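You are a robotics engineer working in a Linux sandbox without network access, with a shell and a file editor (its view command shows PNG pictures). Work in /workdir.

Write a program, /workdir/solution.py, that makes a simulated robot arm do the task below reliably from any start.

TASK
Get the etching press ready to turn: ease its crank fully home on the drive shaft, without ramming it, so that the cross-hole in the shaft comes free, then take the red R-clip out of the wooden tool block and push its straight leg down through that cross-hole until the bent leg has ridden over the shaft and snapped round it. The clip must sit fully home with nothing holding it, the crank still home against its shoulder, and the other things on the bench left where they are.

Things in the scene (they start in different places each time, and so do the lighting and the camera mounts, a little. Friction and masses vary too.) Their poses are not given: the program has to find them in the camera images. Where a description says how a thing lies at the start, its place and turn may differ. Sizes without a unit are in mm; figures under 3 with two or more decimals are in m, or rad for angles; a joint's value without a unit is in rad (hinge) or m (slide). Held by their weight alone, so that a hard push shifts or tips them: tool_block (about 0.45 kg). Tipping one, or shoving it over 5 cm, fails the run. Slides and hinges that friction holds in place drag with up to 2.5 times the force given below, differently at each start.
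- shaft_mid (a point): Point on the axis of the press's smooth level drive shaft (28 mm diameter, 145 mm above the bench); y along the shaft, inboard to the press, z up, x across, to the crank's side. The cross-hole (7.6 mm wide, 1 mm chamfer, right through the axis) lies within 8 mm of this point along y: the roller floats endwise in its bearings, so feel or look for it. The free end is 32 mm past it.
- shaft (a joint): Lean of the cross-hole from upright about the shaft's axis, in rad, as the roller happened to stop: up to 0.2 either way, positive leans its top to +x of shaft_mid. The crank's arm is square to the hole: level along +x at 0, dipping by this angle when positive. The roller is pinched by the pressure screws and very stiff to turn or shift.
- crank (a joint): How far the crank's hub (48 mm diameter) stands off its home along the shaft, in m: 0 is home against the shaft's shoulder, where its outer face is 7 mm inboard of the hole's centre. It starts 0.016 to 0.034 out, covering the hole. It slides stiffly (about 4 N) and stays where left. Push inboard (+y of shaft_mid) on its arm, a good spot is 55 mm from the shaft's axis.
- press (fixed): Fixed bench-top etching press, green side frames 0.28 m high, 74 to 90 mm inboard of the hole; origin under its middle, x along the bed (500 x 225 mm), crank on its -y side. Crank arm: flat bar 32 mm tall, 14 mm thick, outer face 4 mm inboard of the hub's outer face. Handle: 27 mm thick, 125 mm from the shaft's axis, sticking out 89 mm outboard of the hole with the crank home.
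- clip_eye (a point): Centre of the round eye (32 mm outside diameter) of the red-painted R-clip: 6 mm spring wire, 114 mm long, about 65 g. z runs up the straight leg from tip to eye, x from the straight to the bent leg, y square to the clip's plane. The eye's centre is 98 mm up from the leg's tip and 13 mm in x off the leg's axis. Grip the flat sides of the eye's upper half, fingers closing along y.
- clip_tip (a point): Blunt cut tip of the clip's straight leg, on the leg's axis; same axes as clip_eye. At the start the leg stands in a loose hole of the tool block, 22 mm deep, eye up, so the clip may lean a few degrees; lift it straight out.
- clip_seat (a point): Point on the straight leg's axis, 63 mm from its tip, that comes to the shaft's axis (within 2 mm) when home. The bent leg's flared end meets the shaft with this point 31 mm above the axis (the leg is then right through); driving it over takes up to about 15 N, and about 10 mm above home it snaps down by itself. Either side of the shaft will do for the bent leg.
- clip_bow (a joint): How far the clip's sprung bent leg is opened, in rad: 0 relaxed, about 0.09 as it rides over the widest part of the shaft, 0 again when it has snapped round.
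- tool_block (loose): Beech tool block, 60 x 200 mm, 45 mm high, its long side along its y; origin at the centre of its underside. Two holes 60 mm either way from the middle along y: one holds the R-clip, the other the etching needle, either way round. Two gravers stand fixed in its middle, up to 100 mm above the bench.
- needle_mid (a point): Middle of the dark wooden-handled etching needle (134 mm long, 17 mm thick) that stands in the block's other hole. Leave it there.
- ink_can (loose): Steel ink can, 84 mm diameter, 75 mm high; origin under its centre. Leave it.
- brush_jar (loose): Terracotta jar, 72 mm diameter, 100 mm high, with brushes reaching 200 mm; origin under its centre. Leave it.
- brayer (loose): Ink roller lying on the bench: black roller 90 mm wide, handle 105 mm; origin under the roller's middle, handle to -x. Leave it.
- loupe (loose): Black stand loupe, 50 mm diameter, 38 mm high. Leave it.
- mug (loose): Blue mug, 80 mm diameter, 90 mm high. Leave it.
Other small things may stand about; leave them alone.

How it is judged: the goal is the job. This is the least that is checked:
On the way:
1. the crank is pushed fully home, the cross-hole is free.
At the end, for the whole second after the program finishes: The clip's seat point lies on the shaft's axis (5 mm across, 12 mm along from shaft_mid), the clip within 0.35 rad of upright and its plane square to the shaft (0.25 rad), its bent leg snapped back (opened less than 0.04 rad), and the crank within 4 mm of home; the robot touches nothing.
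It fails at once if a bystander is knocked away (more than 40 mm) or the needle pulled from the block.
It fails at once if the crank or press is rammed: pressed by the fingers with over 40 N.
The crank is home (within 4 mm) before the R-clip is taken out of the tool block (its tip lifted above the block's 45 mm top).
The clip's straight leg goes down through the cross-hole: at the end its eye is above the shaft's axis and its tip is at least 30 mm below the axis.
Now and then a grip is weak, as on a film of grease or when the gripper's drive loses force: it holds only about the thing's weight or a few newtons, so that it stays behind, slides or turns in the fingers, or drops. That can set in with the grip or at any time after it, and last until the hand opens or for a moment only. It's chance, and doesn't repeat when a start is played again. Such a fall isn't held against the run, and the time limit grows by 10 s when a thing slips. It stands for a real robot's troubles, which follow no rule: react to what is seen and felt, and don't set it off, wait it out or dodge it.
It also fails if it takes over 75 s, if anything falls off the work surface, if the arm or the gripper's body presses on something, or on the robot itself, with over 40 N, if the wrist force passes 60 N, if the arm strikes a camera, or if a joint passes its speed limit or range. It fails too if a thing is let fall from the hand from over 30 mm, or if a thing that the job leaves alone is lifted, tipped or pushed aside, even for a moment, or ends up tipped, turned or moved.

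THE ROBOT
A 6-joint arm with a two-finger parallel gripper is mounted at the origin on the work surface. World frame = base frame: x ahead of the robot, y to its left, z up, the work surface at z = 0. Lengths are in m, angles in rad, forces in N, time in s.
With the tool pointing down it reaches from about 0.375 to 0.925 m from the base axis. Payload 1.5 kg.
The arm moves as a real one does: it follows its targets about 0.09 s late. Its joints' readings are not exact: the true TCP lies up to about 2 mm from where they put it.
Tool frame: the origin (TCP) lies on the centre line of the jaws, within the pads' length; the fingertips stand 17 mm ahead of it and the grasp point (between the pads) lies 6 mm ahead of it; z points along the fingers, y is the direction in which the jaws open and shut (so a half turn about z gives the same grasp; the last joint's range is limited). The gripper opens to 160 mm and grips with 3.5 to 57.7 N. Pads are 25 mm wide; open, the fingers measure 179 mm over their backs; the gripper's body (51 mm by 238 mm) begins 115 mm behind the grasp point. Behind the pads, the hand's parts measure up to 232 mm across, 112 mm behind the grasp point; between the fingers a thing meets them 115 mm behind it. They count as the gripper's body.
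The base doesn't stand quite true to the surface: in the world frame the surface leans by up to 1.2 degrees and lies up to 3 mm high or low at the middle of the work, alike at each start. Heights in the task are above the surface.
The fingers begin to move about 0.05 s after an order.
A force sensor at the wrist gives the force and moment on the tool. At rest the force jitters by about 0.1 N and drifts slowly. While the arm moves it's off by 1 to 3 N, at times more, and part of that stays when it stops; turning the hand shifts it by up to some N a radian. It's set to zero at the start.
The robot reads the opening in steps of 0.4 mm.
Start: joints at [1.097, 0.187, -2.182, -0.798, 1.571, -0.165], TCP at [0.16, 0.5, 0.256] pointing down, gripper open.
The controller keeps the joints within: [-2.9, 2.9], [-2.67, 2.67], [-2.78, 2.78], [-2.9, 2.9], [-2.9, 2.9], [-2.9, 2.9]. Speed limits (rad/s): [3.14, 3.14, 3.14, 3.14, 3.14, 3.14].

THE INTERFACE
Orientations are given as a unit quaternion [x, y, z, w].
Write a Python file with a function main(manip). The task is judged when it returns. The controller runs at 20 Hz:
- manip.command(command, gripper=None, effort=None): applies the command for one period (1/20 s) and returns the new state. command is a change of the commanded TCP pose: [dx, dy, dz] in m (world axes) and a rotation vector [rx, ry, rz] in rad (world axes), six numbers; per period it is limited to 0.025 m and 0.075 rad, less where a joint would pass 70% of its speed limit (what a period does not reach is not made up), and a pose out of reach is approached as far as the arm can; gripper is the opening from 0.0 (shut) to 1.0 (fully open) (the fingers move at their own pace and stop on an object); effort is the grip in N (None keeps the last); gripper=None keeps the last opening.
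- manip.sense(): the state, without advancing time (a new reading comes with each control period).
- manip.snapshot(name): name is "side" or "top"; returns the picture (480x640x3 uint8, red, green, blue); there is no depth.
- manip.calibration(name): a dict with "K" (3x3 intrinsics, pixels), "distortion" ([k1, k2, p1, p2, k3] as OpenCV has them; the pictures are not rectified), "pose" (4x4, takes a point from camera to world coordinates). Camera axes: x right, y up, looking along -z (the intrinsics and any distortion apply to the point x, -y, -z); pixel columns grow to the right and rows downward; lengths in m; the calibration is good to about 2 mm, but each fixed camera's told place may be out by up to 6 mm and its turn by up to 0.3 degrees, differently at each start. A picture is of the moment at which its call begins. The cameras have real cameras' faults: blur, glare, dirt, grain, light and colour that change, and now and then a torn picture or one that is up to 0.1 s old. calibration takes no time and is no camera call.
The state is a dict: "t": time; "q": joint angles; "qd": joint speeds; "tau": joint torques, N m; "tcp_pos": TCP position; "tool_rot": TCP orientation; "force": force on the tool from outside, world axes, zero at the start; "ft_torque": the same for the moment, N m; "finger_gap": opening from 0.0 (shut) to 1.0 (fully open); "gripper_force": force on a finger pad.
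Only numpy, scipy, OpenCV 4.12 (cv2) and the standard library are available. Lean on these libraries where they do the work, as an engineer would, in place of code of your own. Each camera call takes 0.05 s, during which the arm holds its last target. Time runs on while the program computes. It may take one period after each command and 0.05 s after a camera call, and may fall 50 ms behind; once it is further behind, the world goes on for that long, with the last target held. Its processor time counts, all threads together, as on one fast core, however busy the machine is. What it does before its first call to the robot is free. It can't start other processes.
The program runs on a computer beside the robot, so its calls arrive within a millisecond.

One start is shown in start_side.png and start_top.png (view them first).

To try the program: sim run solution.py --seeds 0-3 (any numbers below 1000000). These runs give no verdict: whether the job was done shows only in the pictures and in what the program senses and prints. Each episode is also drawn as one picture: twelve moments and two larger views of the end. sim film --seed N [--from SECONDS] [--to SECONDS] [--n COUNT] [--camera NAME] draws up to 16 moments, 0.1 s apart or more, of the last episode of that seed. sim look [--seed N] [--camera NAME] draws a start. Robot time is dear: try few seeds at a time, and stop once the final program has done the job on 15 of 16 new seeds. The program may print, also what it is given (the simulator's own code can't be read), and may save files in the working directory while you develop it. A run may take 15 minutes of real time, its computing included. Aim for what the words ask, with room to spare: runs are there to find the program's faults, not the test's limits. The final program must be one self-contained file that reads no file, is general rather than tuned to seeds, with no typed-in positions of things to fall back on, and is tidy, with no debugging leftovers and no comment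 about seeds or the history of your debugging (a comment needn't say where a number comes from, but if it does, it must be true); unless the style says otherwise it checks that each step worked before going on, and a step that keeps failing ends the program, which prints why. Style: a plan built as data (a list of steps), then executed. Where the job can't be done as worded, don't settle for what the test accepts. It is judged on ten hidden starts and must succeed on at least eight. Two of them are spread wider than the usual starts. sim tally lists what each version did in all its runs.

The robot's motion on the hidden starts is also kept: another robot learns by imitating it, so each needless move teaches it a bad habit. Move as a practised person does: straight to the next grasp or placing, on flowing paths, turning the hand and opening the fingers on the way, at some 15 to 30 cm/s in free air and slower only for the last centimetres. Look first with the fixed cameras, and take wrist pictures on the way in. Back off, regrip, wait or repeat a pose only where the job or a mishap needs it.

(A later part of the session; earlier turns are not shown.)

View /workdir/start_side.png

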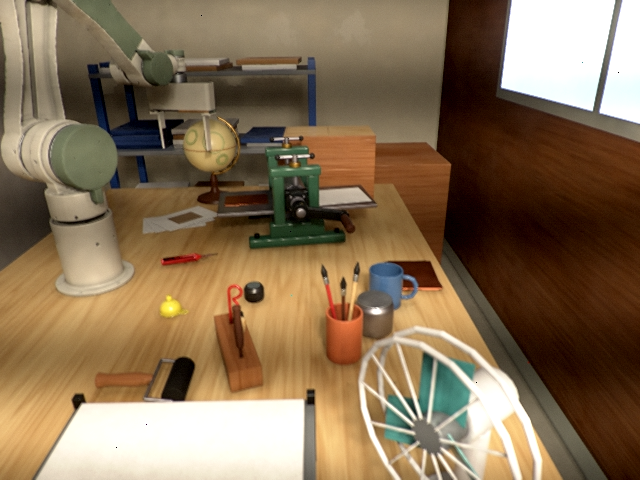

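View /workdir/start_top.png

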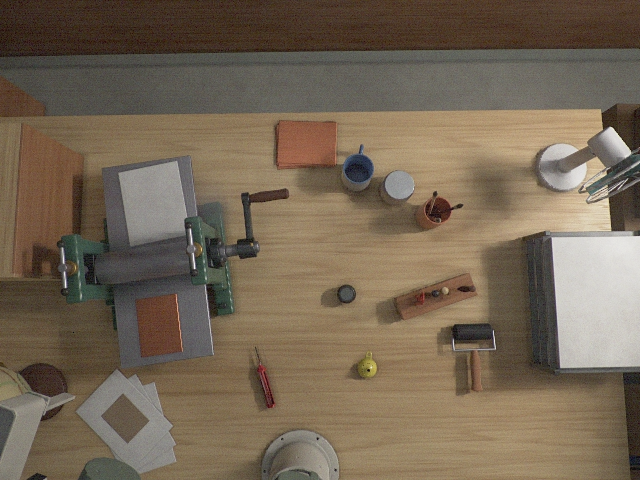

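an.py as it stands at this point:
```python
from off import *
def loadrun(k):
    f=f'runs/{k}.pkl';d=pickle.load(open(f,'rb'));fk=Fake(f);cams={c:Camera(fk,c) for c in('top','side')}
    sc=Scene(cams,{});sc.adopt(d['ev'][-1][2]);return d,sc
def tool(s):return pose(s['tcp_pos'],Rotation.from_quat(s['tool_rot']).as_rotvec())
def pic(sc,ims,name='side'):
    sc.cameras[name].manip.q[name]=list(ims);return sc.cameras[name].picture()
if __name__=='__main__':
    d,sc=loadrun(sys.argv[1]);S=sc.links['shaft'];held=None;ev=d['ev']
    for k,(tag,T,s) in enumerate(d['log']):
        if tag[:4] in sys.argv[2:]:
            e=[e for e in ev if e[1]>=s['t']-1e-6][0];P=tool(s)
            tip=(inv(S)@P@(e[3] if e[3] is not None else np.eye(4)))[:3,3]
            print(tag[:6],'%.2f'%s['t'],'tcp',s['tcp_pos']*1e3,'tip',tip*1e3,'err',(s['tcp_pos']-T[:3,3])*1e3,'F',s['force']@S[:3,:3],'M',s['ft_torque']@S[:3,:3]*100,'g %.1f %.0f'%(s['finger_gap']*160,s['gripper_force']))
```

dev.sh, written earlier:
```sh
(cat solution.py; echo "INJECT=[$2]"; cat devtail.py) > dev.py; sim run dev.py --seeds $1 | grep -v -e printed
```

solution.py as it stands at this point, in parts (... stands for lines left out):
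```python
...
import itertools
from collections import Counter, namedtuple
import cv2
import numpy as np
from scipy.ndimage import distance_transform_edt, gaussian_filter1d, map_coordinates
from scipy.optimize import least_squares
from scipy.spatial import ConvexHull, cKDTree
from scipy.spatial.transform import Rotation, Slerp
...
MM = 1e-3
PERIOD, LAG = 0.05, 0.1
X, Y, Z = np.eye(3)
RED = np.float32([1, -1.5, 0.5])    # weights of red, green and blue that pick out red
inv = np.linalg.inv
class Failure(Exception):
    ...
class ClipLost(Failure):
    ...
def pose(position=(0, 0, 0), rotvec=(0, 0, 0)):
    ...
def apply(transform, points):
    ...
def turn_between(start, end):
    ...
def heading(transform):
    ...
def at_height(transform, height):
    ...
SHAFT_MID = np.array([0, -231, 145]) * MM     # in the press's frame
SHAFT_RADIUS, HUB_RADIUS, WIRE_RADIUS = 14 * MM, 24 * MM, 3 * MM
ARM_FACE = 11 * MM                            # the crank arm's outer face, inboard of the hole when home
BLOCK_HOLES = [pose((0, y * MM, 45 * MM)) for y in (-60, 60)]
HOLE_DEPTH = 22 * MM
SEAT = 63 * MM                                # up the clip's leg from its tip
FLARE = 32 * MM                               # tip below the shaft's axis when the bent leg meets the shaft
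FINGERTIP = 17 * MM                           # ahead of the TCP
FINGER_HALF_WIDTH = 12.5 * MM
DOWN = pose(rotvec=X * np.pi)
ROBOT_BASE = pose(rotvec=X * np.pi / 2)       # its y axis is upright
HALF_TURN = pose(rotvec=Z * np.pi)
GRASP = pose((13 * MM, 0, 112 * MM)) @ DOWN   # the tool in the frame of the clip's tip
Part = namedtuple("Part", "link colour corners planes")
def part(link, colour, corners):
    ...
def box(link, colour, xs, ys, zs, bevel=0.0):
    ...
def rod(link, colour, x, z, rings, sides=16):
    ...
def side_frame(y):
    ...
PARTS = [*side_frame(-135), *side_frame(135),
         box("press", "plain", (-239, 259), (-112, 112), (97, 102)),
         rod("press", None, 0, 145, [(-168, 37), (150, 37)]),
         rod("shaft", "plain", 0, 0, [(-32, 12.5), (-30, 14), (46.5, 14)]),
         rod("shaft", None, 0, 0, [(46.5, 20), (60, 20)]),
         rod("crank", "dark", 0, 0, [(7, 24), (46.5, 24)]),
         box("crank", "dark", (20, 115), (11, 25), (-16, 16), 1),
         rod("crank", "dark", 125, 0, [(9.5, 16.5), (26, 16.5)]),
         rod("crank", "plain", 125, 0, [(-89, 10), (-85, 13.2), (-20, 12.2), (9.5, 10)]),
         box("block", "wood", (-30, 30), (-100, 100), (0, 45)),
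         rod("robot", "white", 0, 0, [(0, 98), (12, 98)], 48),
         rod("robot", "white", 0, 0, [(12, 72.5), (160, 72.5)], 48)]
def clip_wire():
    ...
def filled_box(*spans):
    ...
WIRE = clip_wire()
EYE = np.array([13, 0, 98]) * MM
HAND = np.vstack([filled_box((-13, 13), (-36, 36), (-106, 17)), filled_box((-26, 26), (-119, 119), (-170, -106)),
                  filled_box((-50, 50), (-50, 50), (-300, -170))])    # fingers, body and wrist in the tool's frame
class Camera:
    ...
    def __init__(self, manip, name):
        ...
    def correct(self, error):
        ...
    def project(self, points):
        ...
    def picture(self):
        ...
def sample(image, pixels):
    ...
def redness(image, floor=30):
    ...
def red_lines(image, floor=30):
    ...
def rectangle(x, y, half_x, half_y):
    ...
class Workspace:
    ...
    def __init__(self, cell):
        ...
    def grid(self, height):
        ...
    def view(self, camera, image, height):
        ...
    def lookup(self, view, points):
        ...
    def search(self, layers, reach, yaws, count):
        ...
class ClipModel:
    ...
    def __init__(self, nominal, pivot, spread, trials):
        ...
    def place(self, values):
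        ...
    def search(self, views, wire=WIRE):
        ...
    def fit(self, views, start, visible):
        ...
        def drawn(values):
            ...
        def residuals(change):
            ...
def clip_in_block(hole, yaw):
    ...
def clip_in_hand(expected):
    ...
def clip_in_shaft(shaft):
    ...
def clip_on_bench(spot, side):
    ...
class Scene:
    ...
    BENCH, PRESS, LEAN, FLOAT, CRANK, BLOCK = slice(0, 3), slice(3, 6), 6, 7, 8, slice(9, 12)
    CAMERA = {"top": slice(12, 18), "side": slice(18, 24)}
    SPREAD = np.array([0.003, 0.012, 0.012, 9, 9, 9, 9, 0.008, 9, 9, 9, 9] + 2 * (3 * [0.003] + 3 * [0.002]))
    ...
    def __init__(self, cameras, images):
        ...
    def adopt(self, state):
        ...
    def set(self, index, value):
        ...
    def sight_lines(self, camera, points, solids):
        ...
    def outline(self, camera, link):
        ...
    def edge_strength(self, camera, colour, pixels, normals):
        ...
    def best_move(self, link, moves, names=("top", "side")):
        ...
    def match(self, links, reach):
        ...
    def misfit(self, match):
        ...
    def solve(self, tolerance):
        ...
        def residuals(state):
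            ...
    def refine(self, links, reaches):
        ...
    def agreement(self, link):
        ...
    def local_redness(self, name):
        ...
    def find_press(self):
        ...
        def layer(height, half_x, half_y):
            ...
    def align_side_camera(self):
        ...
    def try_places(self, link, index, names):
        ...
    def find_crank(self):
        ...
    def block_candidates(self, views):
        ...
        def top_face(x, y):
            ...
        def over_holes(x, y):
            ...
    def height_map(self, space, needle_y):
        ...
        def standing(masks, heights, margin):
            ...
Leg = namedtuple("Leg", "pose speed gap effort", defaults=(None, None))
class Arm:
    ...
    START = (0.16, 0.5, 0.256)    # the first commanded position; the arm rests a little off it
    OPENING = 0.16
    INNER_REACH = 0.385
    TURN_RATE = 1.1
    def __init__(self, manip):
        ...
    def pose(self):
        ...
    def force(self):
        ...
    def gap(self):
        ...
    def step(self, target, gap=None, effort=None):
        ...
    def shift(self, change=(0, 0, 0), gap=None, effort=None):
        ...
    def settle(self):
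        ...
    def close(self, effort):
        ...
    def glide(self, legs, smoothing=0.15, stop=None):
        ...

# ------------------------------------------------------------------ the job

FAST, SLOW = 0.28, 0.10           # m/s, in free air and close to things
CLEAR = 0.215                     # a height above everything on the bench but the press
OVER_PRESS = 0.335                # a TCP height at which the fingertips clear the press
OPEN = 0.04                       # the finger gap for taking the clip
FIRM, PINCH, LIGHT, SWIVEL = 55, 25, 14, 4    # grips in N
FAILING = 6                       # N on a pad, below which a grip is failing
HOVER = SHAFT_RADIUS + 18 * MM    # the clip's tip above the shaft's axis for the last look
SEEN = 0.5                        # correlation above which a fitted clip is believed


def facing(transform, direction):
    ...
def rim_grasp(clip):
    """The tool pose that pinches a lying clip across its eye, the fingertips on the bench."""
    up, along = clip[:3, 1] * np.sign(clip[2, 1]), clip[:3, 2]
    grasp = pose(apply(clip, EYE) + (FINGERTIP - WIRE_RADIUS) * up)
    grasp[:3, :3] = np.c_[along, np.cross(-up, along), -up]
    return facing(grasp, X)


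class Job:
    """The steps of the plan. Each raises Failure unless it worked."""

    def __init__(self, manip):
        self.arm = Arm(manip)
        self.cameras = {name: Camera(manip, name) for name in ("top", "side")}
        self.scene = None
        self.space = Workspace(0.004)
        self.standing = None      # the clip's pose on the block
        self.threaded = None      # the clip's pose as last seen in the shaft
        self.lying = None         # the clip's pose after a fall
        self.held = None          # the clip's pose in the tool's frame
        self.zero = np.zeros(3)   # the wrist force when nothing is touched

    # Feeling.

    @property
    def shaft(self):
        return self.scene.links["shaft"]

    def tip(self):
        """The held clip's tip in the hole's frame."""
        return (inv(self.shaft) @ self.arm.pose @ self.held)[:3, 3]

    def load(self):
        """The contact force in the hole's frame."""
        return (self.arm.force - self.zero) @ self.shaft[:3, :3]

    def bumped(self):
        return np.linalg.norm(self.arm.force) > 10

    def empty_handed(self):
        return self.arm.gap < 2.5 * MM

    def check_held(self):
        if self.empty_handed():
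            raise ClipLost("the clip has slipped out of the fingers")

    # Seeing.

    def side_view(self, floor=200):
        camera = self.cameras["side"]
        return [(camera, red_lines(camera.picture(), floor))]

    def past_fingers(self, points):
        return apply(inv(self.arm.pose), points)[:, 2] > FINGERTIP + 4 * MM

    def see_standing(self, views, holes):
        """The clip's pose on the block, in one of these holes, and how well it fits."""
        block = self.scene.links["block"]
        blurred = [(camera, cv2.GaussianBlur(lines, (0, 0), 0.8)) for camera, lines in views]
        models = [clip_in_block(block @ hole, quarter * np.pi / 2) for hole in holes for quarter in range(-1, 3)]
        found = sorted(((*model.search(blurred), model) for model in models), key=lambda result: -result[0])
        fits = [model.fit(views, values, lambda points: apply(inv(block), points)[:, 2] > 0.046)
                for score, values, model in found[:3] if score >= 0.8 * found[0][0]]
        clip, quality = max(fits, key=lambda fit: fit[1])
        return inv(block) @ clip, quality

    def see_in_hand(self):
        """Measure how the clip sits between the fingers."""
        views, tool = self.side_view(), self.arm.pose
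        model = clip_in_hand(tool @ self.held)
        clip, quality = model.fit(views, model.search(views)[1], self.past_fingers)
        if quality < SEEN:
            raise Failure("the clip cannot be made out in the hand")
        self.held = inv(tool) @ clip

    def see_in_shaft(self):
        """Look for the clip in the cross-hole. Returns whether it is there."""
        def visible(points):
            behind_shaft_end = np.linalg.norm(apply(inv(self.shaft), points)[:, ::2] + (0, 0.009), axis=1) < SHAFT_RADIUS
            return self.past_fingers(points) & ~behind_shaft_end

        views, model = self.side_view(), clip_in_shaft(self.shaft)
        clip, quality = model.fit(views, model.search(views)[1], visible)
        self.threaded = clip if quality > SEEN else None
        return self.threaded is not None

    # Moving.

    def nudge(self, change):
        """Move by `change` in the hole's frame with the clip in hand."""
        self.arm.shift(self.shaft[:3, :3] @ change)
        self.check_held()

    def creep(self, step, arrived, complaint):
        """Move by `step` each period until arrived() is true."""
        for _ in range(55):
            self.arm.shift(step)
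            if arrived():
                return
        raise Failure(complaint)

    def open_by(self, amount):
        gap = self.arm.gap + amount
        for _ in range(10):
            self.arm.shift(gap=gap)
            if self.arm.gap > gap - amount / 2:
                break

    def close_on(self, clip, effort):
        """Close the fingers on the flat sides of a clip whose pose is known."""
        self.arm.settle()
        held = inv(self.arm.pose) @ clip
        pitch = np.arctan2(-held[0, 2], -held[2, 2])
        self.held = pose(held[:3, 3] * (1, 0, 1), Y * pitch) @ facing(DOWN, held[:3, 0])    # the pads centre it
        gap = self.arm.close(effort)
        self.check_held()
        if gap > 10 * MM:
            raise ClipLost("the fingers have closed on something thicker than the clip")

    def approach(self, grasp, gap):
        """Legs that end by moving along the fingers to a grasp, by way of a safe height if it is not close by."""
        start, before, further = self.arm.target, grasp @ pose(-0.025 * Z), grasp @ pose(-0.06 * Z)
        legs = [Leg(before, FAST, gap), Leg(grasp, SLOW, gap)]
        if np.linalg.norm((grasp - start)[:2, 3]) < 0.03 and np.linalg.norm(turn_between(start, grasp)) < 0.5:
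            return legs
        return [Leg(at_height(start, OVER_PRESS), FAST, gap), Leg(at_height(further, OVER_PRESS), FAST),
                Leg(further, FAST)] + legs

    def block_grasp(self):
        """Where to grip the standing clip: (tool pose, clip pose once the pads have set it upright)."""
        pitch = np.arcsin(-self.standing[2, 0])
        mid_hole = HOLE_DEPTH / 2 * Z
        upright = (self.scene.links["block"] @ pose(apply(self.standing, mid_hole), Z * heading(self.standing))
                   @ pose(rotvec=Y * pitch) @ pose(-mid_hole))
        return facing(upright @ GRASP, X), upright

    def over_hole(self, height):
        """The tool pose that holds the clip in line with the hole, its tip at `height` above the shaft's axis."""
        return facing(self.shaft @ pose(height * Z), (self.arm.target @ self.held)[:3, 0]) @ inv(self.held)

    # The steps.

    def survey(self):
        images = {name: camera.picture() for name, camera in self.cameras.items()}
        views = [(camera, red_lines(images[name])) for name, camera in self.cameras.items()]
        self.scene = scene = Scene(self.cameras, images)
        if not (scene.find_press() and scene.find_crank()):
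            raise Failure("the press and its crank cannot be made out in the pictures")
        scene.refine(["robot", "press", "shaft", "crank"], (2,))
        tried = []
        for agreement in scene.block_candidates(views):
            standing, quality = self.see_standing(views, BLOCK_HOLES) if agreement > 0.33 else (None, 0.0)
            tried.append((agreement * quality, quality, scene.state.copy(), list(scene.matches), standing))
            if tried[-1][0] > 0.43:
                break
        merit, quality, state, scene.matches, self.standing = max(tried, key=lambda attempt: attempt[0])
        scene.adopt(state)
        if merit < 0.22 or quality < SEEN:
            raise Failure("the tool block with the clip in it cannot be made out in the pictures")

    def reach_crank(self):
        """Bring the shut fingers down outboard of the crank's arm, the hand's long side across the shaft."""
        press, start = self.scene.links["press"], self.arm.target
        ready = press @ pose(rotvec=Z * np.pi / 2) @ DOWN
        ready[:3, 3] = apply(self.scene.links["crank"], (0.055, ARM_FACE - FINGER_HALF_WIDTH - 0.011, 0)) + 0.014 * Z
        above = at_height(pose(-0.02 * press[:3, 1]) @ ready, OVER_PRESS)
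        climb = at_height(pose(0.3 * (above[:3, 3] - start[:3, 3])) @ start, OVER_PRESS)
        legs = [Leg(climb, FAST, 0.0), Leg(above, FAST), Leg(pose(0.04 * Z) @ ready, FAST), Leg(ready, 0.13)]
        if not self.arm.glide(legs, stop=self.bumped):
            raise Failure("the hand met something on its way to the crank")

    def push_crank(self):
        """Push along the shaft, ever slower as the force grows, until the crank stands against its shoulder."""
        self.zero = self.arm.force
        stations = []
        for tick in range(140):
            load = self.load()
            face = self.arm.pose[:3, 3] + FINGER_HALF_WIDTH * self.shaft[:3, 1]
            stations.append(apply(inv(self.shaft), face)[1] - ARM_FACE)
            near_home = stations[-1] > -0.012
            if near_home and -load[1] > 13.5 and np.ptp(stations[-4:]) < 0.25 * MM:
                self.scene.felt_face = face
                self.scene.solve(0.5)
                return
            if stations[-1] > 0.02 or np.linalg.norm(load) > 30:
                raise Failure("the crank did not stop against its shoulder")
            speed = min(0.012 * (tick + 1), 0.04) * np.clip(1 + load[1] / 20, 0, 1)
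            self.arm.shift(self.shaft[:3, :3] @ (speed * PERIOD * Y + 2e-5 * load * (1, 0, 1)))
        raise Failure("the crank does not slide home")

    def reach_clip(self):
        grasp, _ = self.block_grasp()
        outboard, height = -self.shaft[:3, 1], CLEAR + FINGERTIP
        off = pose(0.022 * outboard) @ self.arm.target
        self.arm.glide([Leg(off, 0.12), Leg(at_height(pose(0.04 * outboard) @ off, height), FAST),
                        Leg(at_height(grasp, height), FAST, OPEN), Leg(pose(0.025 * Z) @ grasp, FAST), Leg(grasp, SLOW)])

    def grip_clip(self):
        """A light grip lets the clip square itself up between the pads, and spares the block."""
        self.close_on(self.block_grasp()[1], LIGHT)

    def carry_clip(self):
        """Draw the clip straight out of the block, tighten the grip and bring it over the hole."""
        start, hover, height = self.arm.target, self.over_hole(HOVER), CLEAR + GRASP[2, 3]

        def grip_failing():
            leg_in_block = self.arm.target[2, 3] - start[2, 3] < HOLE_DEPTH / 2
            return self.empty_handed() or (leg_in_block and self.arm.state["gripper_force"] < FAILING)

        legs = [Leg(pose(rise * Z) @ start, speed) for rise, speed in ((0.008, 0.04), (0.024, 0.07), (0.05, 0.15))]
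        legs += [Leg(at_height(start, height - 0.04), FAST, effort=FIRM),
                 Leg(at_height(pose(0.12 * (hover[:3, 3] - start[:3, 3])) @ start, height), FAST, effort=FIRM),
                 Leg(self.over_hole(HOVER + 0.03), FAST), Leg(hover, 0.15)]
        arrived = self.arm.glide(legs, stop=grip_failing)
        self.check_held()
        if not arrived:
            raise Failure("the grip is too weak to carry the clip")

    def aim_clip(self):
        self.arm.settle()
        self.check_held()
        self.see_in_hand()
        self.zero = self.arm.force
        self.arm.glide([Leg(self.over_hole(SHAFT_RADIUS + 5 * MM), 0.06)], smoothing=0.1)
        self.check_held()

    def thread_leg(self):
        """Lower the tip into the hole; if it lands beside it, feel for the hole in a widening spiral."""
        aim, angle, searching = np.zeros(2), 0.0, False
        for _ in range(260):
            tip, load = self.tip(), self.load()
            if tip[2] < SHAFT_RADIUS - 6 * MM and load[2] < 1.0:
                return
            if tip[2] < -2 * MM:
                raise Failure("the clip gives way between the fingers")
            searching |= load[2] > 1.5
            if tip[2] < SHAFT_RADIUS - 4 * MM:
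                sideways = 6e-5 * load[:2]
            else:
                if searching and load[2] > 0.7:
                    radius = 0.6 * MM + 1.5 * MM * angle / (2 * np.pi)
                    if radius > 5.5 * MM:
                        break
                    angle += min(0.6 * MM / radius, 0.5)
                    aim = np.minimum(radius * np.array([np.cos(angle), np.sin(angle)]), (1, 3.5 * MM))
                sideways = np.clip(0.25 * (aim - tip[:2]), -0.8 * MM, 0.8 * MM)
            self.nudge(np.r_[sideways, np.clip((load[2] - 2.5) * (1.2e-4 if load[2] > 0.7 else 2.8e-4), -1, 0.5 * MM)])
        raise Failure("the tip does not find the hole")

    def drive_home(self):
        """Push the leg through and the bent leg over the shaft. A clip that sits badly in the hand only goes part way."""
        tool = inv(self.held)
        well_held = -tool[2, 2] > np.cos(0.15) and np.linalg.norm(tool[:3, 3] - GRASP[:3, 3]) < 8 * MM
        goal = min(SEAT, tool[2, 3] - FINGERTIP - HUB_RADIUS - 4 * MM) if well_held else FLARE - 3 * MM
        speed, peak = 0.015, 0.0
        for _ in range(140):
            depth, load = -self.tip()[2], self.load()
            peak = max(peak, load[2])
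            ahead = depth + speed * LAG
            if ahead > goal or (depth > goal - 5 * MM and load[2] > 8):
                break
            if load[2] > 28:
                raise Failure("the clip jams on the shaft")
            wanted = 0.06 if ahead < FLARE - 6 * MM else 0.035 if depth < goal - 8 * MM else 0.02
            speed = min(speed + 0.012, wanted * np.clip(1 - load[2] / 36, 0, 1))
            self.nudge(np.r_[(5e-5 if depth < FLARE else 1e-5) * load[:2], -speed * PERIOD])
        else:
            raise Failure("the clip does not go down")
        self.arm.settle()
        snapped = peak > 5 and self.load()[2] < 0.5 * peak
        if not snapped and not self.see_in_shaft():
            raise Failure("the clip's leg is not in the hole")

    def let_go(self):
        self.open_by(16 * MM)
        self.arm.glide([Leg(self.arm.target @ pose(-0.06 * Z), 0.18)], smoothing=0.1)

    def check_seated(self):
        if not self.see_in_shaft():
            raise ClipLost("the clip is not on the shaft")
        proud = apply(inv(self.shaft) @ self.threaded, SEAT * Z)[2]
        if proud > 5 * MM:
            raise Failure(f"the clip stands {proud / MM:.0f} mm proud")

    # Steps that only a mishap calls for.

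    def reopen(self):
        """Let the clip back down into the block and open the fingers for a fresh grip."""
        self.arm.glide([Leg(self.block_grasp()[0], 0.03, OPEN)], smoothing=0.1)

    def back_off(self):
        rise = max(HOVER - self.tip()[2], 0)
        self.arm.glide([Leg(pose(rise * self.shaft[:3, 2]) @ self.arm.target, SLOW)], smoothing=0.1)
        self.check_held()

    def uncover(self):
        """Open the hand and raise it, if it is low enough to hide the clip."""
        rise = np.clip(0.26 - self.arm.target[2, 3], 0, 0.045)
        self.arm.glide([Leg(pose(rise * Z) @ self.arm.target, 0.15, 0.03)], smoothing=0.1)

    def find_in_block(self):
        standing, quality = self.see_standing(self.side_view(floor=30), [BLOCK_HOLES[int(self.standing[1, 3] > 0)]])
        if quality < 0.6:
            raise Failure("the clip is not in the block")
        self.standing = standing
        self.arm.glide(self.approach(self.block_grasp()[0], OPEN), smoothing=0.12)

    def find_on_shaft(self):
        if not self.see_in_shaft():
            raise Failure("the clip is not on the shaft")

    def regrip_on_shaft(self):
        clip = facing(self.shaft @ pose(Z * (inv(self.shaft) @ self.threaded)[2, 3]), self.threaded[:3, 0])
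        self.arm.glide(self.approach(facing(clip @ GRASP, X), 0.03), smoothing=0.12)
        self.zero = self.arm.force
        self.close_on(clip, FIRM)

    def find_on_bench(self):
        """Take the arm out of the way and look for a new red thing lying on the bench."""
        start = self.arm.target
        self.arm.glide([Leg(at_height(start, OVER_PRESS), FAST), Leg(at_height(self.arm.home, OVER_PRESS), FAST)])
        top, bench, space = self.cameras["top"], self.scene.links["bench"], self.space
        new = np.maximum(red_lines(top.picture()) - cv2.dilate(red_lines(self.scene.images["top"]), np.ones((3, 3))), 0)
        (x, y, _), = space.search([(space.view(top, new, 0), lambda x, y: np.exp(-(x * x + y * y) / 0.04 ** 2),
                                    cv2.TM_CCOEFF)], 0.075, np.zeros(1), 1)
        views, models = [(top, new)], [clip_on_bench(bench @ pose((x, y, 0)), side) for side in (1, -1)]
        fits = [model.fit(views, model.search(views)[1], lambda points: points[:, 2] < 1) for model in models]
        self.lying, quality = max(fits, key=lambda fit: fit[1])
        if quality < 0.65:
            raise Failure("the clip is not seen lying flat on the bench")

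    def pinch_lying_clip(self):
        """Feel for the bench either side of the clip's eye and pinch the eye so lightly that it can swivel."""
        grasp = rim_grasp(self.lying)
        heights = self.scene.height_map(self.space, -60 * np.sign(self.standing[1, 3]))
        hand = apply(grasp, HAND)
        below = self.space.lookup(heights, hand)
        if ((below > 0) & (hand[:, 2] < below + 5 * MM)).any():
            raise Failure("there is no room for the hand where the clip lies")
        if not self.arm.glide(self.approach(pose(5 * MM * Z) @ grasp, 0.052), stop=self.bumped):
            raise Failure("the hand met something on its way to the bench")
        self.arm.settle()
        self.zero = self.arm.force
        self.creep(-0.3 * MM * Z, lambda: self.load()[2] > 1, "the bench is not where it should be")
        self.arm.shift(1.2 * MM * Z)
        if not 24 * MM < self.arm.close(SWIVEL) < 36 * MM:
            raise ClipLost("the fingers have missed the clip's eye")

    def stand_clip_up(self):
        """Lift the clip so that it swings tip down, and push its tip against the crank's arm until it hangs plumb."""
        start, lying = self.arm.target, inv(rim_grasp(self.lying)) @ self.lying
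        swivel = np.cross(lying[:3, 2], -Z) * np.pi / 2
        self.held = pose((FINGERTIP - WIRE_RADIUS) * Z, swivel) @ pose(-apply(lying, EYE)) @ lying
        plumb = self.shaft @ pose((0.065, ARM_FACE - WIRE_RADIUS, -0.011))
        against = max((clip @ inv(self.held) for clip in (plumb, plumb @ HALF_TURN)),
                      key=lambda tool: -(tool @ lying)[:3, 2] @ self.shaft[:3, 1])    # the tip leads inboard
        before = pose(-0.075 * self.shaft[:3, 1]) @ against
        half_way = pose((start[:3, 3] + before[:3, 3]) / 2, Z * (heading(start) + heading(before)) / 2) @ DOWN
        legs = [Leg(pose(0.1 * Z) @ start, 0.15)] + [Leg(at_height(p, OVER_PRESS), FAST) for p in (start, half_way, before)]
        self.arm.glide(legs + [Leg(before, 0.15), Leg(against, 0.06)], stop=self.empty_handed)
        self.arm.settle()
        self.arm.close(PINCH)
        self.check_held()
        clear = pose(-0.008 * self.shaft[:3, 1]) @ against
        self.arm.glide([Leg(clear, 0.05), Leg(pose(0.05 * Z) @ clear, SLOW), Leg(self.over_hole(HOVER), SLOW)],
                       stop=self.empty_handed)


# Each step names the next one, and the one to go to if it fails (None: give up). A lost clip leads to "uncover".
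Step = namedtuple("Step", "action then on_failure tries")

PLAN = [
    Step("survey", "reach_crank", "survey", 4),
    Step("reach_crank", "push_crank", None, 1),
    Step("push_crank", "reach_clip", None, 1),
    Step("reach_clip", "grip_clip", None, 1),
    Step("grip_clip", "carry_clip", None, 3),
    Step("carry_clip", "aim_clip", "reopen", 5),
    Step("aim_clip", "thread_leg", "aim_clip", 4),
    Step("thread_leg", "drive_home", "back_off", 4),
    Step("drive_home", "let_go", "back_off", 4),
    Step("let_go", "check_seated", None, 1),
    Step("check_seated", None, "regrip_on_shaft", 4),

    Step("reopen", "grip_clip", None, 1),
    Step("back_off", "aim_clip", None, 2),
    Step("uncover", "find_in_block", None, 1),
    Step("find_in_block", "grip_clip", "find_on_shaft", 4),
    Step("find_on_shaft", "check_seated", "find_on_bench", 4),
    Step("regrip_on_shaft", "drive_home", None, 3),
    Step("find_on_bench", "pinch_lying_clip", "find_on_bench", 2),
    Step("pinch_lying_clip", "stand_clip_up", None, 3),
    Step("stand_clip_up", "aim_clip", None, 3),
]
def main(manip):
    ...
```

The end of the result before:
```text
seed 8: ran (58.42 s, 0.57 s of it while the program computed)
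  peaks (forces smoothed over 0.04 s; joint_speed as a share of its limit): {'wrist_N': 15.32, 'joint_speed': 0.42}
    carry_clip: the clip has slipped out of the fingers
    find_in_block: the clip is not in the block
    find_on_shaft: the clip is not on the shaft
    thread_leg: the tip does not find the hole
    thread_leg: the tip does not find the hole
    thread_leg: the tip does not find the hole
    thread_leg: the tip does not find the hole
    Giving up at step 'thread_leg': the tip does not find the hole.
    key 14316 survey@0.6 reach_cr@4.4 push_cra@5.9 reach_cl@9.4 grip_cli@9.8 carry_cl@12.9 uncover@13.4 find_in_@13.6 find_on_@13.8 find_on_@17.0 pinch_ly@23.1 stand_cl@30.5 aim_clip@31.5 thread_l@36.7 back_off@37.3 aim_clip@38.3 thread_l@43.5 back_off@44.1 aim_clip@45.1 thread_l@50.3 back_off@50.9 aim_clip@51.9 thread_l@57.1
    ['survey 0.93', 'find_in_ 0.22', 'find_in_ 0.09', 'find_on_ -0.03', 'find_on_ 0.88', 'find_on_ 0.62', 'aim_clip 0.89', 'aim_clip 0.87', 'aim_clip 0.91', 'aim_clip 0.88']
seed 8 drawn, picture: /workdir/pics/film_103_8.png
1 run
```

```bash
cd /workdir && python3 an.py 14316 stan aim_ thre | awk '$2>26.8 && $2<34' | cut -c1-200 | awk 'NR%2==0'; python3 - <<'E'
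from an import *
d,sc=loadrun('14316');S=sc.links['shaft'];e=[e for e in d['ev'] if e[0]=='aim_clip'][0]
hv=[p for p in d['pics'] if p[0]=='aim_clip'][:3]
print(e[3])
sheet([draw(sc,'side',S[:3,3]+[0,0,.075],30,40,10,apply(tool(hv[0][2])@e[3],WIRE[::4]),pic(sc,[p[3] for p in hv]))],1,'pics/a.png')
E
sim film --seed 8 --from 27 --to 30.6 --n 4 --camera top
```

View /workdir/pics/a.png

```text
stand_ 26.87 tcp [648.8  62.4 250.6] tip [ 63.5 -59.8  -7.4] err [-1.4 -1.5  1.6] F [ 0.4  0.8 -1.1] M [-1.8  5.6 -0.1] g 31.2 4
stand_ 26.97 tcp [648.9  67.6 248.1] tip [ 64.2 -54.7  -9.9] err [-0.7 -1.7  0.7] F [ 0.1  0.4 -1.3] M [ 0.2  4.9 -0.6] g 31.2 4
stand_ 27.07 tcp [648.8  73.5 247.7] tip [ 64.9 -48.8 -10.4] err [-0.1 -1.6  0.7] F [ 0.4  0.2 -0.9] M [-0.4  5.   0.5] g 31.2 4
stand_ 27.17 tcp [648.1  79.6 247.5] tip [ 64.9 -42.7 -10.5] err [-0.1 -1.5  0.5] F [ 0.6  0.7 -0.7] M [1.5 5.3 0.2] g 31.2 4
stand_ 27.27 tcp [647.3  85.5 247.1] tip [ 64.7 -36.7 -10.9] err [-0.2 -1.5  0.1] F [ 0.5  0.8 -0.6] M [ 0.8  5.9 -0.1] g 31.2 4
stand_ 27.37 tcp [646.4  91.4 246.6] tip [ 64.4 -30.8 -11.3] err [-0.4 -1.6 -0.3] F [ 0.6  0.7 -0.7] M [0.6 5.8 0.1] g 31.2 4
stand_ 27.47 tcp [645.5  97.3 246.1] tip [ 64.  -24.8 -11.8] err [-0.7 -1.7 -0.8] F [ 0.5  1.  -0.7] M [ 0.1  6.2 -0.4] g 31.2 4
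stand_ 27.57 tcp [644.9 103.2 246. ] tip [ 64.1 -18.8 -11.8] err [-0.6 -1.7 -0.8] F [ 0.2  0.5 -0.9] M [0.9 5.9 0.3] g 31.2 4
stand_ 27.67 tcp [644.6 109.1 246.4] tip [ 64.6 -12.9 -11.5] err [-0.2 -1.7 -0.5] F [ 0.2  1.  -0.5] M [ 1.   5.4 -0.1] g 31.2 4
stand_ 27.77 tcp [644.1 115.1 246.5] tip [ 64.9  -7.  -11.3] err [-0.  -1.6 -0.3] F [ 0.2  1.  -0.8] M [1.4 5.7 0.5] g 31.2 4
stand_ 27.87 tcp [643.4 120.6 246.4] tip [ 64.8  -1.4 -11.4] err [-0.1 -1.4 -0.4] F [ 0.2  0.8 -0.4] M [ 1.1  5.9 -0.1] g 31.2 4
stand_ 27.97 tcp [642.8 125.1 246.3] tip [ 64.6   3.1 -11.5] err [-0.3 -0.9 -0.5] F [ 0.2  0.7 -0.7] M [-0.1  5.1 -0.1] g 31.2 4
stand_ 28.07 tcp [642.4 128.1 246.2] tip [ 64.6   6.2 -11.5] err [-0.3 -0.4 -0.5] F [ 0.2  0.8 -0.7] M [0.5 5.4 0.5] g 31.2 4
stand_ 28.17 tcp [642.2 129.5 246.2] tip [ 64.6   7.6 -11.5] err [-0.4 -0.1 -0.5] F [ 0.5  0.6 -0.7] M [-1.1  5.4 -0.1] g 31.2 4
stand_ 28.27 tcp [642.2 129.9 246.2] tip [ 64.6   8.  -11.5] err [-0.4 -0.  -0.5] F [ 0.3  0.5 -0.8] M [-2.4  5.3 -0.7] g 31.2 4
stand_ 28.37 tcp [642.2 129.6 246.2] tip [ 64.6   7.6 -11.5] err [-0.4 -0.3 -0.5] F [ 0.3  0.1 -1. ] M [-16.2   3.8   1. ] g 30.1 25
stand_ 28.47 tcp [642.2 129.7 246.2] tip [ 64.6   7.7 -11.5] err [-0.4 -0.3 -0.5] F [ 0.3  0.1 -0.8] M [-15.1   3.4   1.1] g 30.1 25
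stand_ 28.57 tcp [642.2 129.6 246.2] tip [ 64.6   7.5 -11.5] err [-0.4 -0.4 -0.5] F [ 0.3 -0.1 -0.8] M [-16.3   5.    1.2] g 30.1 25
stand_ 28.67 tcp [642.2 129.7 246.2] tip [ 64.6   7.8 -11.5] err [-0.4 -0.2 -0.5] F [ 0.3  0.2 -0.7] M [-15.7   4.7   0.9] g 30.1 25
stand_ 28.77 tcp [642.2 129.8 246.2] tip [ 64.6   7.8 -11.5] err [-0.4  0.3 -0.5] F [ 0.4  0.1 -0.7] M [-15.9   5.    0.6] g 30.1 25
stand_ 28.87 tcp [642.2 129.8 246.2] tip [ 64.5   7.9 -11.5] err [-0.6  1.4 -0.8] F [ 0.4  0.3 -0.7] M [-14.2   2.3   1. ] g 30.1 25
stand_ 28.97 tcp [641.8 128.5 246. ] tip [ 63.7   6.7 -11.6] err [-1.2  1.9 -2.4] F [ 0.4  0.7 -0.9] M [-9.8  3.8  0.1] g 30.1 25
stand_ 29.07 tcp [641.8 126.2 248.4] tip [63.5  4.3 -9.2] err [-1.4  1.6 -3.4] F [ 0.3  0.3 -1.5] M [-7.6  5.5  0.6] g 30.1 25
stand_ 29.17 tcp [642.4 124.  254.2] tip [64.2  2.1 -3.4] err [-1.   0.9 -3.7] F [ 0.5  0.6 -1.3] M [-7.5  5.6  0.1] g 30.1 25
stand_ 29.27 tcp [642.8 122.7 262.6] tip [65.   0.7  4.9] err [-0.6  0.5 -3.6] F [ 0.3  0.5 -0.9] M [-5.3  6.1  0.1] g 30.1 25
stand_ 29.37 tcp [643.1 122.4 272.4] tip [65.8  0.3 14.7] err [-0.1  0.4 -3. ] F [ 0.3  0.5 -1.2] M [-4.4  4.5  0.4] g 30.1 25
stand_ 29.47 tcp [642.5 122.4 281.8] tip [65.7  0.3 24.1] err [ 0.6  0.5 -2. ] F [ 0.7  0.8 -0.7] M [1.1 3.9 0.6] g 30.1 25
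stand_ 29.57 tcp [640.  122.  288.9] tip [63.5  0.2 31.3] err [ 1.5  0.6 -1. ] F [ 0.6  0.8 -0.8] M [ 0.1  6.1 -0.2] g 30.1 25
stand_ 29.67 tcp [635.5 121.5 293.6] tip [59.4  0.1 36.1] err [3.  0.7 0.7] F [ 0.9  0.5 -0.1] M [-0.7  0.8  0.5] g 30.1 25
stand_ 29.77 tcp [626.7 120.5 293.5] tip [50.1  0.2 36.4] err [ 2.4  0.7 -0. ] F [ 0.5  0.9 -1.1] M [ 0.7  4.8 -0.2] g 30.1 25
stand_ 29.87 tcp [617.  119.5 292. ] tip [40.   0.3 35.3] err [ 2.   0.6 -0.5] F [ 0.4  0.  -0.6] M [0.6 5.2 0. ] g 30.1 25
stand_ 29.97 tcp [607.3 118.4 290.8] tip [30.2  0.3 34.5] err [ 2.1  0.6 -0.4] F [ 0.   0.7 -0.7] M [0.3 5.6 0.4] g 30.1 25
stand_ 30.07 tcp [597.6 117.3 289.4] tip [20.4  0.4 33.5] err [ 1.7  0.6 -0.4] F [ 0.4  0.9 -0.5] M [1.3 7.  0.3] g 30.1 25
stand_ 30.17 tcp [589.2 116.3 288.4] tip [12.   0.4 32.9] err [ 1.4  0.5 -0.2] F [ 0.1  0.7 -0.5] M [ 1.8  8.4 -0.8] g 30.1 25
stand_ 30.27 tcp [582.8 115.6 287.7] tip [ 5.7  0.3 32.4] err [ 0.9  0.4 -0.1] F [-0.2  0.6 -1.1] M [ 0.6  9.6 -0.4] g 30.1 25
stand_ 30.37 tcp [579.  115.1 287.1] tip [ 1.8  0.3 32. ] err [ 0.2  0.3 -0.2] F [-0.1  0.6 -0.7] M [ 0.2  9.1 -0.3] g 30.1 25
stand_ 30.47 tcp [577.4 114.9 286.9] tip [ 0.2  0.2 31.8] err [-0.1  0.2 -0.2] F [ 0.2  0.8 -0.6] M [0.6 7.9 0.6] g 30.1 25
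aim_cl 30.57 tcp [577.  114.8 286.7] tip [-2.8  0.2 33.9] err [-0.2  0.2 -0.4] F [ 0.5  0.6 -0.9] M [0.8 6.3 0.5] g 30.1 25
aim_cl 30.87 tcp [576.9 114.8 286.5] tip [-3.   0.2 33.7] err [-0.3  0.1 -0.6] F [ 0.5  0.9 -0.8] M [0.6 6.  0.2] g 30.1 25
aim_cl 30.97 tcp [577.  114.8 286.5] tip [-2.8  0.2 33.7] err [-0.2  0.2 -0.2] F [ 0.5  0.8 -0.8] M [0.2 6.2 0.2] g 30.1 25
aim_cl 31.07 tcp [577.3 114.8 286.3] tip [-1.8  0.1 33.4] err [0.3 0.2 1.4] F [ 0.6  0.8 -0.5] M [1.3 6.  0.1] g 30.1 25
aim_cl 31.17 tcp [577.1 114.6 283.7] tip [-0.7 -0.1 30.6] err [0.8 0.1 2.9] F [ 1.   0.8 -0.3] M [ 0.5  5.7 -0.2] g 30.1 25
aim_cl 31.27 tcp [575.5 114.4 278.1] tip [-1.2 -0.  24.9] err [-0.1  0.1  1.8] F [ 0.2  0.6 -0.8] M [ 1.9 11.  -0.1] g 30.1 25
aim_cl 31.37 tcp [576.8 113.8 276.7] tip [ 2.  -1.  23.3] err [ 1.6 -0.5  3.4] F [ 0.5 -0.7  8.1] M [-31.9   7.2  -0.4] g 30.1 25
aim_cl 31.47 tcp [577.5 113.6 276.2] tip [ 3.4 -1.4 22.6] err [ 2.4 -0.7  3.7] F [ 0.7 -0.8  8.2] M [-31.9  -1.1  -1.1] g 30.1 25
thread 31.57 tcp [577.4 113.6 276.1] tip [ 3.6 -1.4 22.5] err [ 3.1 -1.1  3.3] F [ 1.4 -0.7  8. ] M [-31.9 -16.5  -0.9] g 30.1 25
thread 31.67 tcp [576.1 113.9 276.3] tip [ 2.2 -0.8 22.8] err [ 3.5 -1.6  2.6] F [ 2.2 -0.   4.3] M [-18.5 -44.1  -3.1] g 30.1 25
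thread 31.77 tcp [573.5 114.7 276.3] tip [-0.5  0.4 22.9] err [ 2.7 -1.5  1.8] F [1.9 0.  4.1] M [-16.5 -39.4  -2.8] g 30.1 25
thread 31.87 tcp [571.1 115.5 275.7] tip [-3.3  1.5 22.5] err [ 0.9 -0.6  0.7] F [ 0.5 -0.2  4.3] M [-12.6   2.8  -0.7] g 30.1 25
thread 31.97 tcp [569.7 115.3 274.7] tip [-5.2  1.5 21.5] err [-1.4  0.4 -1.1] F [ 0.1 -0.1  3.6] M [-14.6  25.1   0.6] g 30.1 25
thread 32.07 tcp [570.2 115.1 274.7] tip [-5.   1.4 21.6] err [-2.6  1.5 -1.6] F [-0.8  0.7  1.6] M [ 2.6 49.9  2.2] g 30.1 25
thread 32.17 tcp [572.3 113.7 275. ] tip [-3.1 -0.2 21.8] err [-2.3  1.4 -1.5] F [-0.1  0.8  0.2] M [ 8.5 21.4  0.9] g 30.1 25
thread 32.27 tcp [574.7 112.8 275.4] tip [-0.5 -1.4 22.1] err [-1.4  0.6 -0.8] F [0.5 0.4 0.5] M [ 3.8 12.4  0.1] g 30.1 25
thread 32.37 tcp [576.5 113.  275.2] tip [ 1.3 -1.4 21.8] err [-1.  -0.4 -0.8] F [0.4 0.7 0.5] M [ 6.1 13.1 -0.1] g 30.1 25
thread 32.47 tcp [577.4 113.8 275.2] tip [ 2.3 -0.8 21.7] err [-0.2 -1.2 -0.6] F [0.3 0.3 1.4] M [-1.8 12.3 -0. ] g 30.1 25
thread 32.57 tcp [577.2 115.4 275.4] tip [ 2.4  0.8 22. ] err [ 0.7 -1.  -0.1] F [0.6 0.4 2.4] M [-8.4  8.5  0.4] g 30.1 25
thread 32.67 tcp [576.2 116.8 275.8] tip [ 1.7  2.4 22.3] err [ 1.4 -0.4  0.1] F [1.5 0.7 2.8] M [ -8.5 -26.4  -2.4] g 30.1 25
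thread 32.77 tcp [573.9 117.2 275.6] tip [-0.6  3.  22.3] err [ 0.7  0.3 -0.2] F [ 1.6 -0.2  2.5] M [ -7.6 -24.3  -2.1] g 30.1 25
thread 32.87 tcp [571.6 117.1 275.3] tip [-3.1  3.2 22.1] err [-0.4  1.4 -0.8] F [0.7 0.7 1.5] M [ 1.6  2.7 -0.5] g 30.1 25
thread 32.97 tcp [570.5 115.9 274.8] tip [-4.6  2.1 21.6] err [-1.6  1.7 -1.4] F [0.1 0.6 0.4] M [ 7.4 16.3  0.5] g 30.1 25
thread 33.07 tcp [570.8 114.  274.6] tip [-4.5  0.2 21.5] err [-2.4  1.3 -1.4] F [-0.3  0.9  0.3] M [ 8.1 25.7  1. ] g 30.1 25
thread 33.17 tcp [572.6 112.3 274.7] tip [-2.8 -1.7 21.5] err [-2.1  0.9 -1. ] F [0.1 0.8 0.3] M [ 8.1 20.8  0.8] g 30.1 25
thread 33.27 tcp [575. 111. 275.] tip [-0.4 -3.3 21.7] err [-1.2  0.4 -0.5] F [0.5 0.7 0.2] M [ 6.3 10.3  0.2] g 30.1 25
thread 33.37 tcp [576.2 110.6 274.8] tip [ 0.8 -3.9 21.4] err [-0.7 -0.  -0.4] F [0.3 0.6 0.8] M [ 2.8 13.3 -0. ] g 30.1 25
thread 33.47 tcp [576.8 110.6 274.6] tip [ 1.4 -3.9 21.2] err [-0.5 -0.4 -0.4] F [0.2 0.7 1.2] M [ 2.6 15.   0.3] g 30.1 25
thread 33.57 tcp [577.5 110.8 274.6] tip [ 2.1 -3.7 21.1] err [-0.4 -1.1 -0.4] F [0.3 0.4 1.2] M [ 0.5 14.7 -0. ] g 30.1 25
thread 33.67 tcp [578.2 112.2 274.7] tip [ 3.  -2.5 21.2] err [-0.2 -1.1 -0.2] F [0.3 0.6 1.3] M [-0.5 13.2  0.5] g 30.1 25
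thread 33.77 tcp [578.7 113.9 274.8] tip [ 3.8 -0.8 21.3] err [ 0.1 -0.8  0. ] F [0.4 0.2 1.9] M [-3.2 11.7 -0.5] g 30.1 25
thread 33.87 tcp [578.8 115.4 275. ] tip [ 4.2  0.7 21.5] err [ 0.4 -0.4  0.2] F [0.6 0.1 2.8] M [-9.  10.3 -0.8] g 30.1 25
thread 33.97 tcp [578.7 116.5 275.2] tip [ 4.2  1.7 21.7] err [ 1.  -0.2  0.2] F [ 0.7 -0.1  3.6] M [-13.9   2.   -0.9] g 30.1 25
[[ 0.  -1.  -0.  -0. ]
 [-1.  -0.  -0.   0. ]
 [ 0.   0.  -1.   0.1]
 [ 0.   0.   0.   1. ]]
picture: /workdir/pics/part_3_8.png
```

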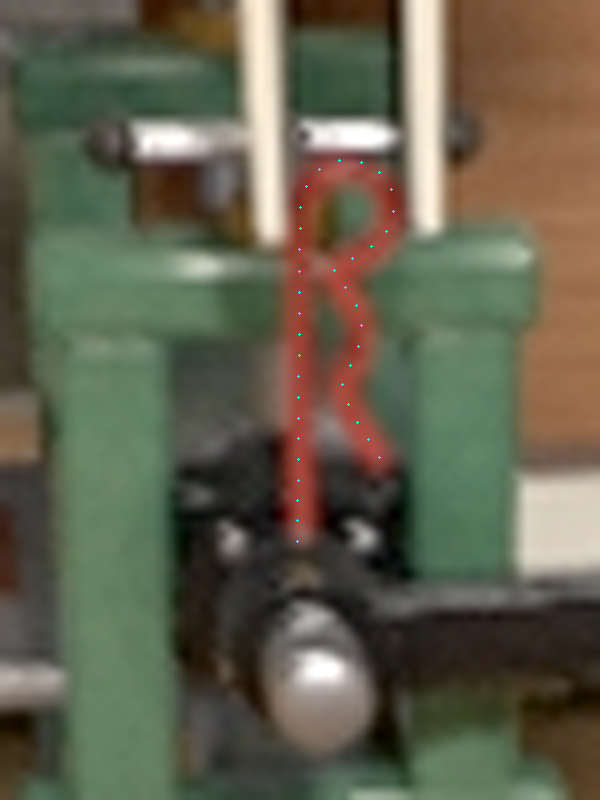

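```bash
cd /workdir && python3 - <<'E'
s=open('solution.py').read()
a=s.index('        self.arm.settle()\n        self.arm.close(PINCH)');b=s.index('# Each step names the next one')
s=s[:a]+'''        self.check_held()

    def seat_in_fingers(self):
        """Stand the plumb clip on the crank's arm and slide the fingers down over its eye for a firm grip."""
        start, slide = self.arm.target, 0.013
        route = [(0, -0.005, 0), (0, -0.005, 0.036), (0, 0.01, 0.036), (0, 0.01, 0.027 - slide)]
        self.arm.glide([Leg(pose(self.shaft[:3, :3] @ offset) @ start, 0.04) for offset in route], smoothing=0.1)
        self.held = pose(-slide * Z) @ self.held
        self.arm.settle()
        self.arm.glide([Leg(pose(0.004 * Z) @ self.arm.target, 0.04)], smoothing=0.1)
        self.arm.close(FIRM)
        self.arm.glide([Leg(pose(0.015 * Z) @ self.arm.target, SLOW), Leg(self.over_hole(HOVER), SLOW)])
        self.check_held()


'''+s[b:]
s=s.replace('''    Step("stand_clip_up", "aim_clip", None, 3),
''','''    Step("stand_clip_up", "seat_in_fingers", None, 3),
    Step("seat_in_fingers", "aim_clip", None, 3),
''').replace("FIRM, PINCH, LIGHT, SWIVEL = 55, 25, 14, 4 ","FIRM, LIGHT, SWIVEL = 55, 14, 4 ")
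open('solution.py','w').write(s)
E
sh dev.sh 8-8 "(0.1,'carry_clip',48,8)"; python3 an.py 14316 seat aim_ thre driv| awk '$2>26.8 && $2<38' | cut -c1-200 | awk 'NR%3==0'
```

```text
seed 8: ran (40.17 s, 0.77 s of it while the program computed)
  peaks (forces smoothed over 0.04 s; joint_speed as a share of its limit): {'wrist_N': 15.32, 'joint_speed': 0.42}
    carry_clip: the clip has slipped out of the fingers
    find_in_block: the clip is not in the block
    find_on_shaft: the clip is not on the shaft
    thread_leg: the clip has slipped out of the fingers
    find_in_block: the clip is not in the block
    find_on_shaft: the clip is not on the shaft
    pinch_lying_clip: there is no room for the hand where the clip lies
    Giving up at step 'pinch_lying_clip': there is no room for the hand where the clip lies.
    key 14316 survey@0.6 reach_cr@4.4 push_cra@5.9 reach_cl@9.4 grip_cli@9.8 carry_cl@12.9 uncover@13.4 find_in_@13.6 find_on_@13.8 find_on_@17.0 pinch_ly@23.1 stand_cl@28.3 seat_in_@33.1 aim_clip@33.8 thread_l@34.3 uncover@34.8 find_in_@35.0 find_on_@35.1 find_on_@38.8 pinch_ly@38.9
    ['survey 0.93', 'find_in_ 0.22', 'find_in_ 0.09', 'find_on_ -0.03', 'find_on_ 0.88', 'find_on_ 0.62', 'aim_clip 0.83', 'find_in_ 0.30', 'find_on_ 0.19', 'find_on_ 0.68', 'find_on_ 0.95']
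seed 8 drawn, picture: /workdir/pics/film_104_8.png
1 run
seat_i 28.41 tcp [642.2 129.9 246.2] tip [64.6  8.   1.5] err [-0.4 -0.  -0.5] F [ 0.3  0.6 -0.8] M [-2.   4.8  0.4] g 28.6 4
seat_i 28.56 tcp [642.2 129.9 246.2] tip [64.5  7.9  1.5] err [-0.6  1.2 -0.7] F [ 0.3  0.6 -0.7] M [-0.3  5.2  0.6] g 28.6 4
seat_i 28.71 tcp [641.8 127.3 246.2] tip [63.6  5.4  1.5] err [-1.2  1.3 -2.6] F [ 0.1  0.7 -1.5] M [-2.1  6.3  0.3] g 28.6 4
seat_i 28.86 tcp [642.3 125.3 251.4] tip [64.2  3.4  6.7] err [-0.6  0.3 -2.4] F [ 0.5  0.7 -1. ] M [-1.   5.3  0.3] g 28.6 4
seat_i 29.01 tcp [642.4 125.3 258.2] tip [64.8  3.3 13.5] err [-0.3  0.3 -1.5] F [ 0.6  0.7 -0.7] M [ 0.1  5.5 -0.8] g 28.6 4
seat_i 29.16 tcp [642.  125.3 264.1] tip [64.6  3.3 19.4] err [-0.4  0.2 -1.6] F [ 0.4  0.7 -0.7] M [-0.2  6.2 -0.3] g 28.6 4
seat_i 29.31 tcp [641.7 125.3 270. ] tip [64.5  3.3 25.3] err [-0.5  0.2 -1.7] F [ 0.5  0.9 -0.9] M [-0.2  6.4  0.4] g 28.6 4
seat_i 29.46 tcp [641.5 125.3 275.9] tip [64.6  3.3 31.2] err [-0.4  0.1 -1.6] F [ 0.3  0.5 -0.7] M [-0.5  6.9  0.6] g 28.6 4
seat_i 29.61 tcp [641.6 125.5 280.9] tip [65.   3.5 36.2] err [ 0.1 -1.6 -0.7] F [ 0.4  0.  -0.7] M [-4.   5.6 -0.2] g 28.6 4
seat_i 29.76 tcp [640.8 130.1 282.2] tip [64.7  8.2 37.6] err [-0.1 -1.9 -0.4] F [ 0.4  0.7 -0.7] M [-0.7  4.7 -0.2] g 28.6 4
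seat_i 29.91 tcp [639.9 136.5 282.4] tip [64.6 14.7 37.8] err [-0.4 -0.8  0.5] F [ 0.4  0.8 -0.2] M [3.4 3.9 0.6] g 28.6 4
seat_i 30.06 tcp [640.3 140.  280.1] tip [65.4 18.  35.4] err [0.1 0.3 1.7] F [ 0.6  0.8 -0.1] M [3.5 3.7 0.4] g 28.6 4
seat_i 30.21 tcp [640.  140.1 273.6] tip [64.7 18.2 29. ] err [-0.4  0.2  1. ] F [ 0.2  0.6 -0.7] M [0.2 6.3 0.2] g 28.6 4
seat_i 30.36 tcp [640.  140.1 267.1] tip [64.4 18.3 22.5] err [-0.6  0.2  0.4] F [ 0.1  0.5 -0.7] M [ 0.3  5.2 -0.2] g 28.6 4
seat_i 30.51 tcp [640.2 140.2 262. ] tip [64.3 18.3 17.4] err [-0.6  0.2 -0.1] F [ 0.2  0.7 -1.1] M [ 1.7  5.3 -0. ] g 28.6 4
seat_i 30.66 tcp [640.3 140.2 260. ] tip [64.3 18.3 15.4] err [-0.6  0.3 -0.7] F [ 0.5  0.7 -1. ] M [ 1.7  6.4 -0.3] g 28.6 4
seat_i 30.81 tcp [640.6 140.2 260.3] tip [64.8 18.3 15.7] err [-0.3  0.3 -0.4] F [ 0.4  0.8 -0.7] M [ 1.   5.  -0.2] g 28.6 4
seat_i 30.96 tcp [640.6 140.2 260.3] tip [64.8 18.3 15.7] err [-0.3  0.3 -0.6] F [ 0.4  0.7 -0.6] M [1.9 5.4 0.4] g 28.6 4
seat_i 31.11 tcp [639.8 140.1 260.3] tip [63.7 18.3 15.7] err [-1.1  0.2 -2.3] F [ 0.1  0.7 -0.9] M [ 0.6  7.5 -0.1] g 28.6 4
seat_i 31.26 tcp [640.4 140.2 263.5] tip [64.7 18.3 18.9] err [-0.5  0.3 -0.9] F [ 0.5  0.7 -0.5] M [0.6 4.6 0.7] g 28.6 4
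seat_i 31.41 tcp [640.4 140.2 264.2] tip [64.8 18.3 19.6] err [-0.4  0.3 -0.4] F [ 0.3  0.5 -0.9] M [0.7 6.  0.1] g 26.7 56
seat_i 31.56 tcp [640.4 140.2 264.2] tip [64.7 18.3 19.6] err [-0.5  0.3 -0.4] F [ 0.5  0.7 -0.6] M [0.3 4.5 0.6] g 26.3 56
seat_i 31.71 tcp [640.3 140.2 264.1] tip [64.6 18.3 19.5] err [-0.5  0.2 -0.6] F [ 0.4  0.8 -0.6] M [1.2 5.2 0.2] g 26.3 56
seat_i 31.86 tcp [640.  140.1 264.7] tip [64.2 18.3 20.1] err [-0.7  0.2 -1.7] F [ 0.5  0.6 -1.1] M [ 0.4  5.6 -0.1] g 26.3 56
seat_i 32.01 tcp [639.1 140.  269. ] tip [63.6 18.2 24.4] err [-0.   0.8 -2. ] F [ 0.9  0.9 -1.4] M [3.1 3.9 0.3] g 26.3 56
seat_i 32.16 tcp [635.7 138.  276.2] tip [60.7 16.6 31.7] err [2.6 1.2 0.3] F [ 0.8  0.6 -0.5] M [ 1.1 -0.4  0.6] g 26.3 56
seat_i 32.31 tcp [624.1 133.7 277.5] tip [48.4 13.5 33.5] err [ 2.1  1.3 -0.1] F [ 0.7  0.1 -1. ] M [ 0.8  5.7 -0.1] g 26.3 56
seat_i 32.46 tcp [610.7 128.2 276.8] tip [34.3  9.6 33.3] err [ 2.2  1.2 -0. ] F [ 0.6  0.7 -0.7] M [0.9 4.9 0. ] g 26.3 56
seat_i 32.61 tcp [596.9 122.7 275.5] tip [20.   5.8 32.6] err [ 1.8  1.1 -0.1] F [ 0.3  1.1 -1. ] M [ 0.8  8.1 -0.7] g 26.3 56
seat_i 32.76 tcp [587.7 118.1 276.8] tip [11.   2.2 34.2] err [3.1 0.8 2.1] F [ 3.1 -0.6  2.6] M [-11.  -79.2  -3.6] g 26.3 56
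seat_i 32.91 tcp [581.9 115.2 276.9] tip [ 5.1 -0.1 34.6] err [2.7 0.  2.8] F [ 2.9 -1.2  6.8] M [-26.3 -62.   -7.5] g 26.7 55
seat_i 33.06 tcp [579.2 114.4 276.1] tip [ 2.1 -0.5 33.9] err [ 1.4 -0.2  2. ] F [ 0.9 -0.8  8.4] M [-24.4  -5.7  -0.1] g 26.7 55
aim_cl 33.42 tcp [579.1 114.4 276.1] tip [ 4.5 -0.6 21. ] err [ 1.3 -0.2  2. ] F [ 0.9 -0.6  8.5] M [-23.9  -3.3  -0.5] g 26.7 55
aim_cl 33.57 tcp [579.  114.3 276. ] tip [ 4.4 -0.6 21. ] err [ 1.7 -0.2  2. ] F [ 1.5 -0.8  8.3] M [-26.2 -20.2  -1.4] g 26.7 55
aim_cl 33.72 tcp [578.1 114.3 276.1] tip [ 3.5 -0.5 21.1] err [ 2.1 -0.1  2.2] F [ 2.6 -0.9  7.1] M [-26.8 -62.   -6.1] g 26.7 55
thread 33.87 tcp [577.2 114.2 275.9] tip [ 2.5 -0.5 20.9] err [ 1.7 -0.2  2.1] F [ 2.5 -0.7  6.8] M [-24.6 -55.8  -4.9] g 26.7 55
thread 34.02 tcp [576.9 113.8 275.4] tip [ 2.7 -1.1 20.4] err [ 3.3 -0.8  4.8] F [ 2.3 -2.  10.5] M [-48.7 -45.5  -5. ] g 26.7 55
thread 34.17 tcp [572.8 114.5 271. ] tip [-2.5  0.5 16.3] err [ 0.7 -0.9  1.3] F [0.9 0.6 2.3] M [8.1 2.5 2.6] g 23.6 55
thread 34.32 tcp [573.  115.4 264.9] tip [-2.6  1.5 10.2] err [-1.1 -0.3  3. ] F [0.6 0.7 1.6] M [0.7 3.6 0.4] g 1.1 0
```

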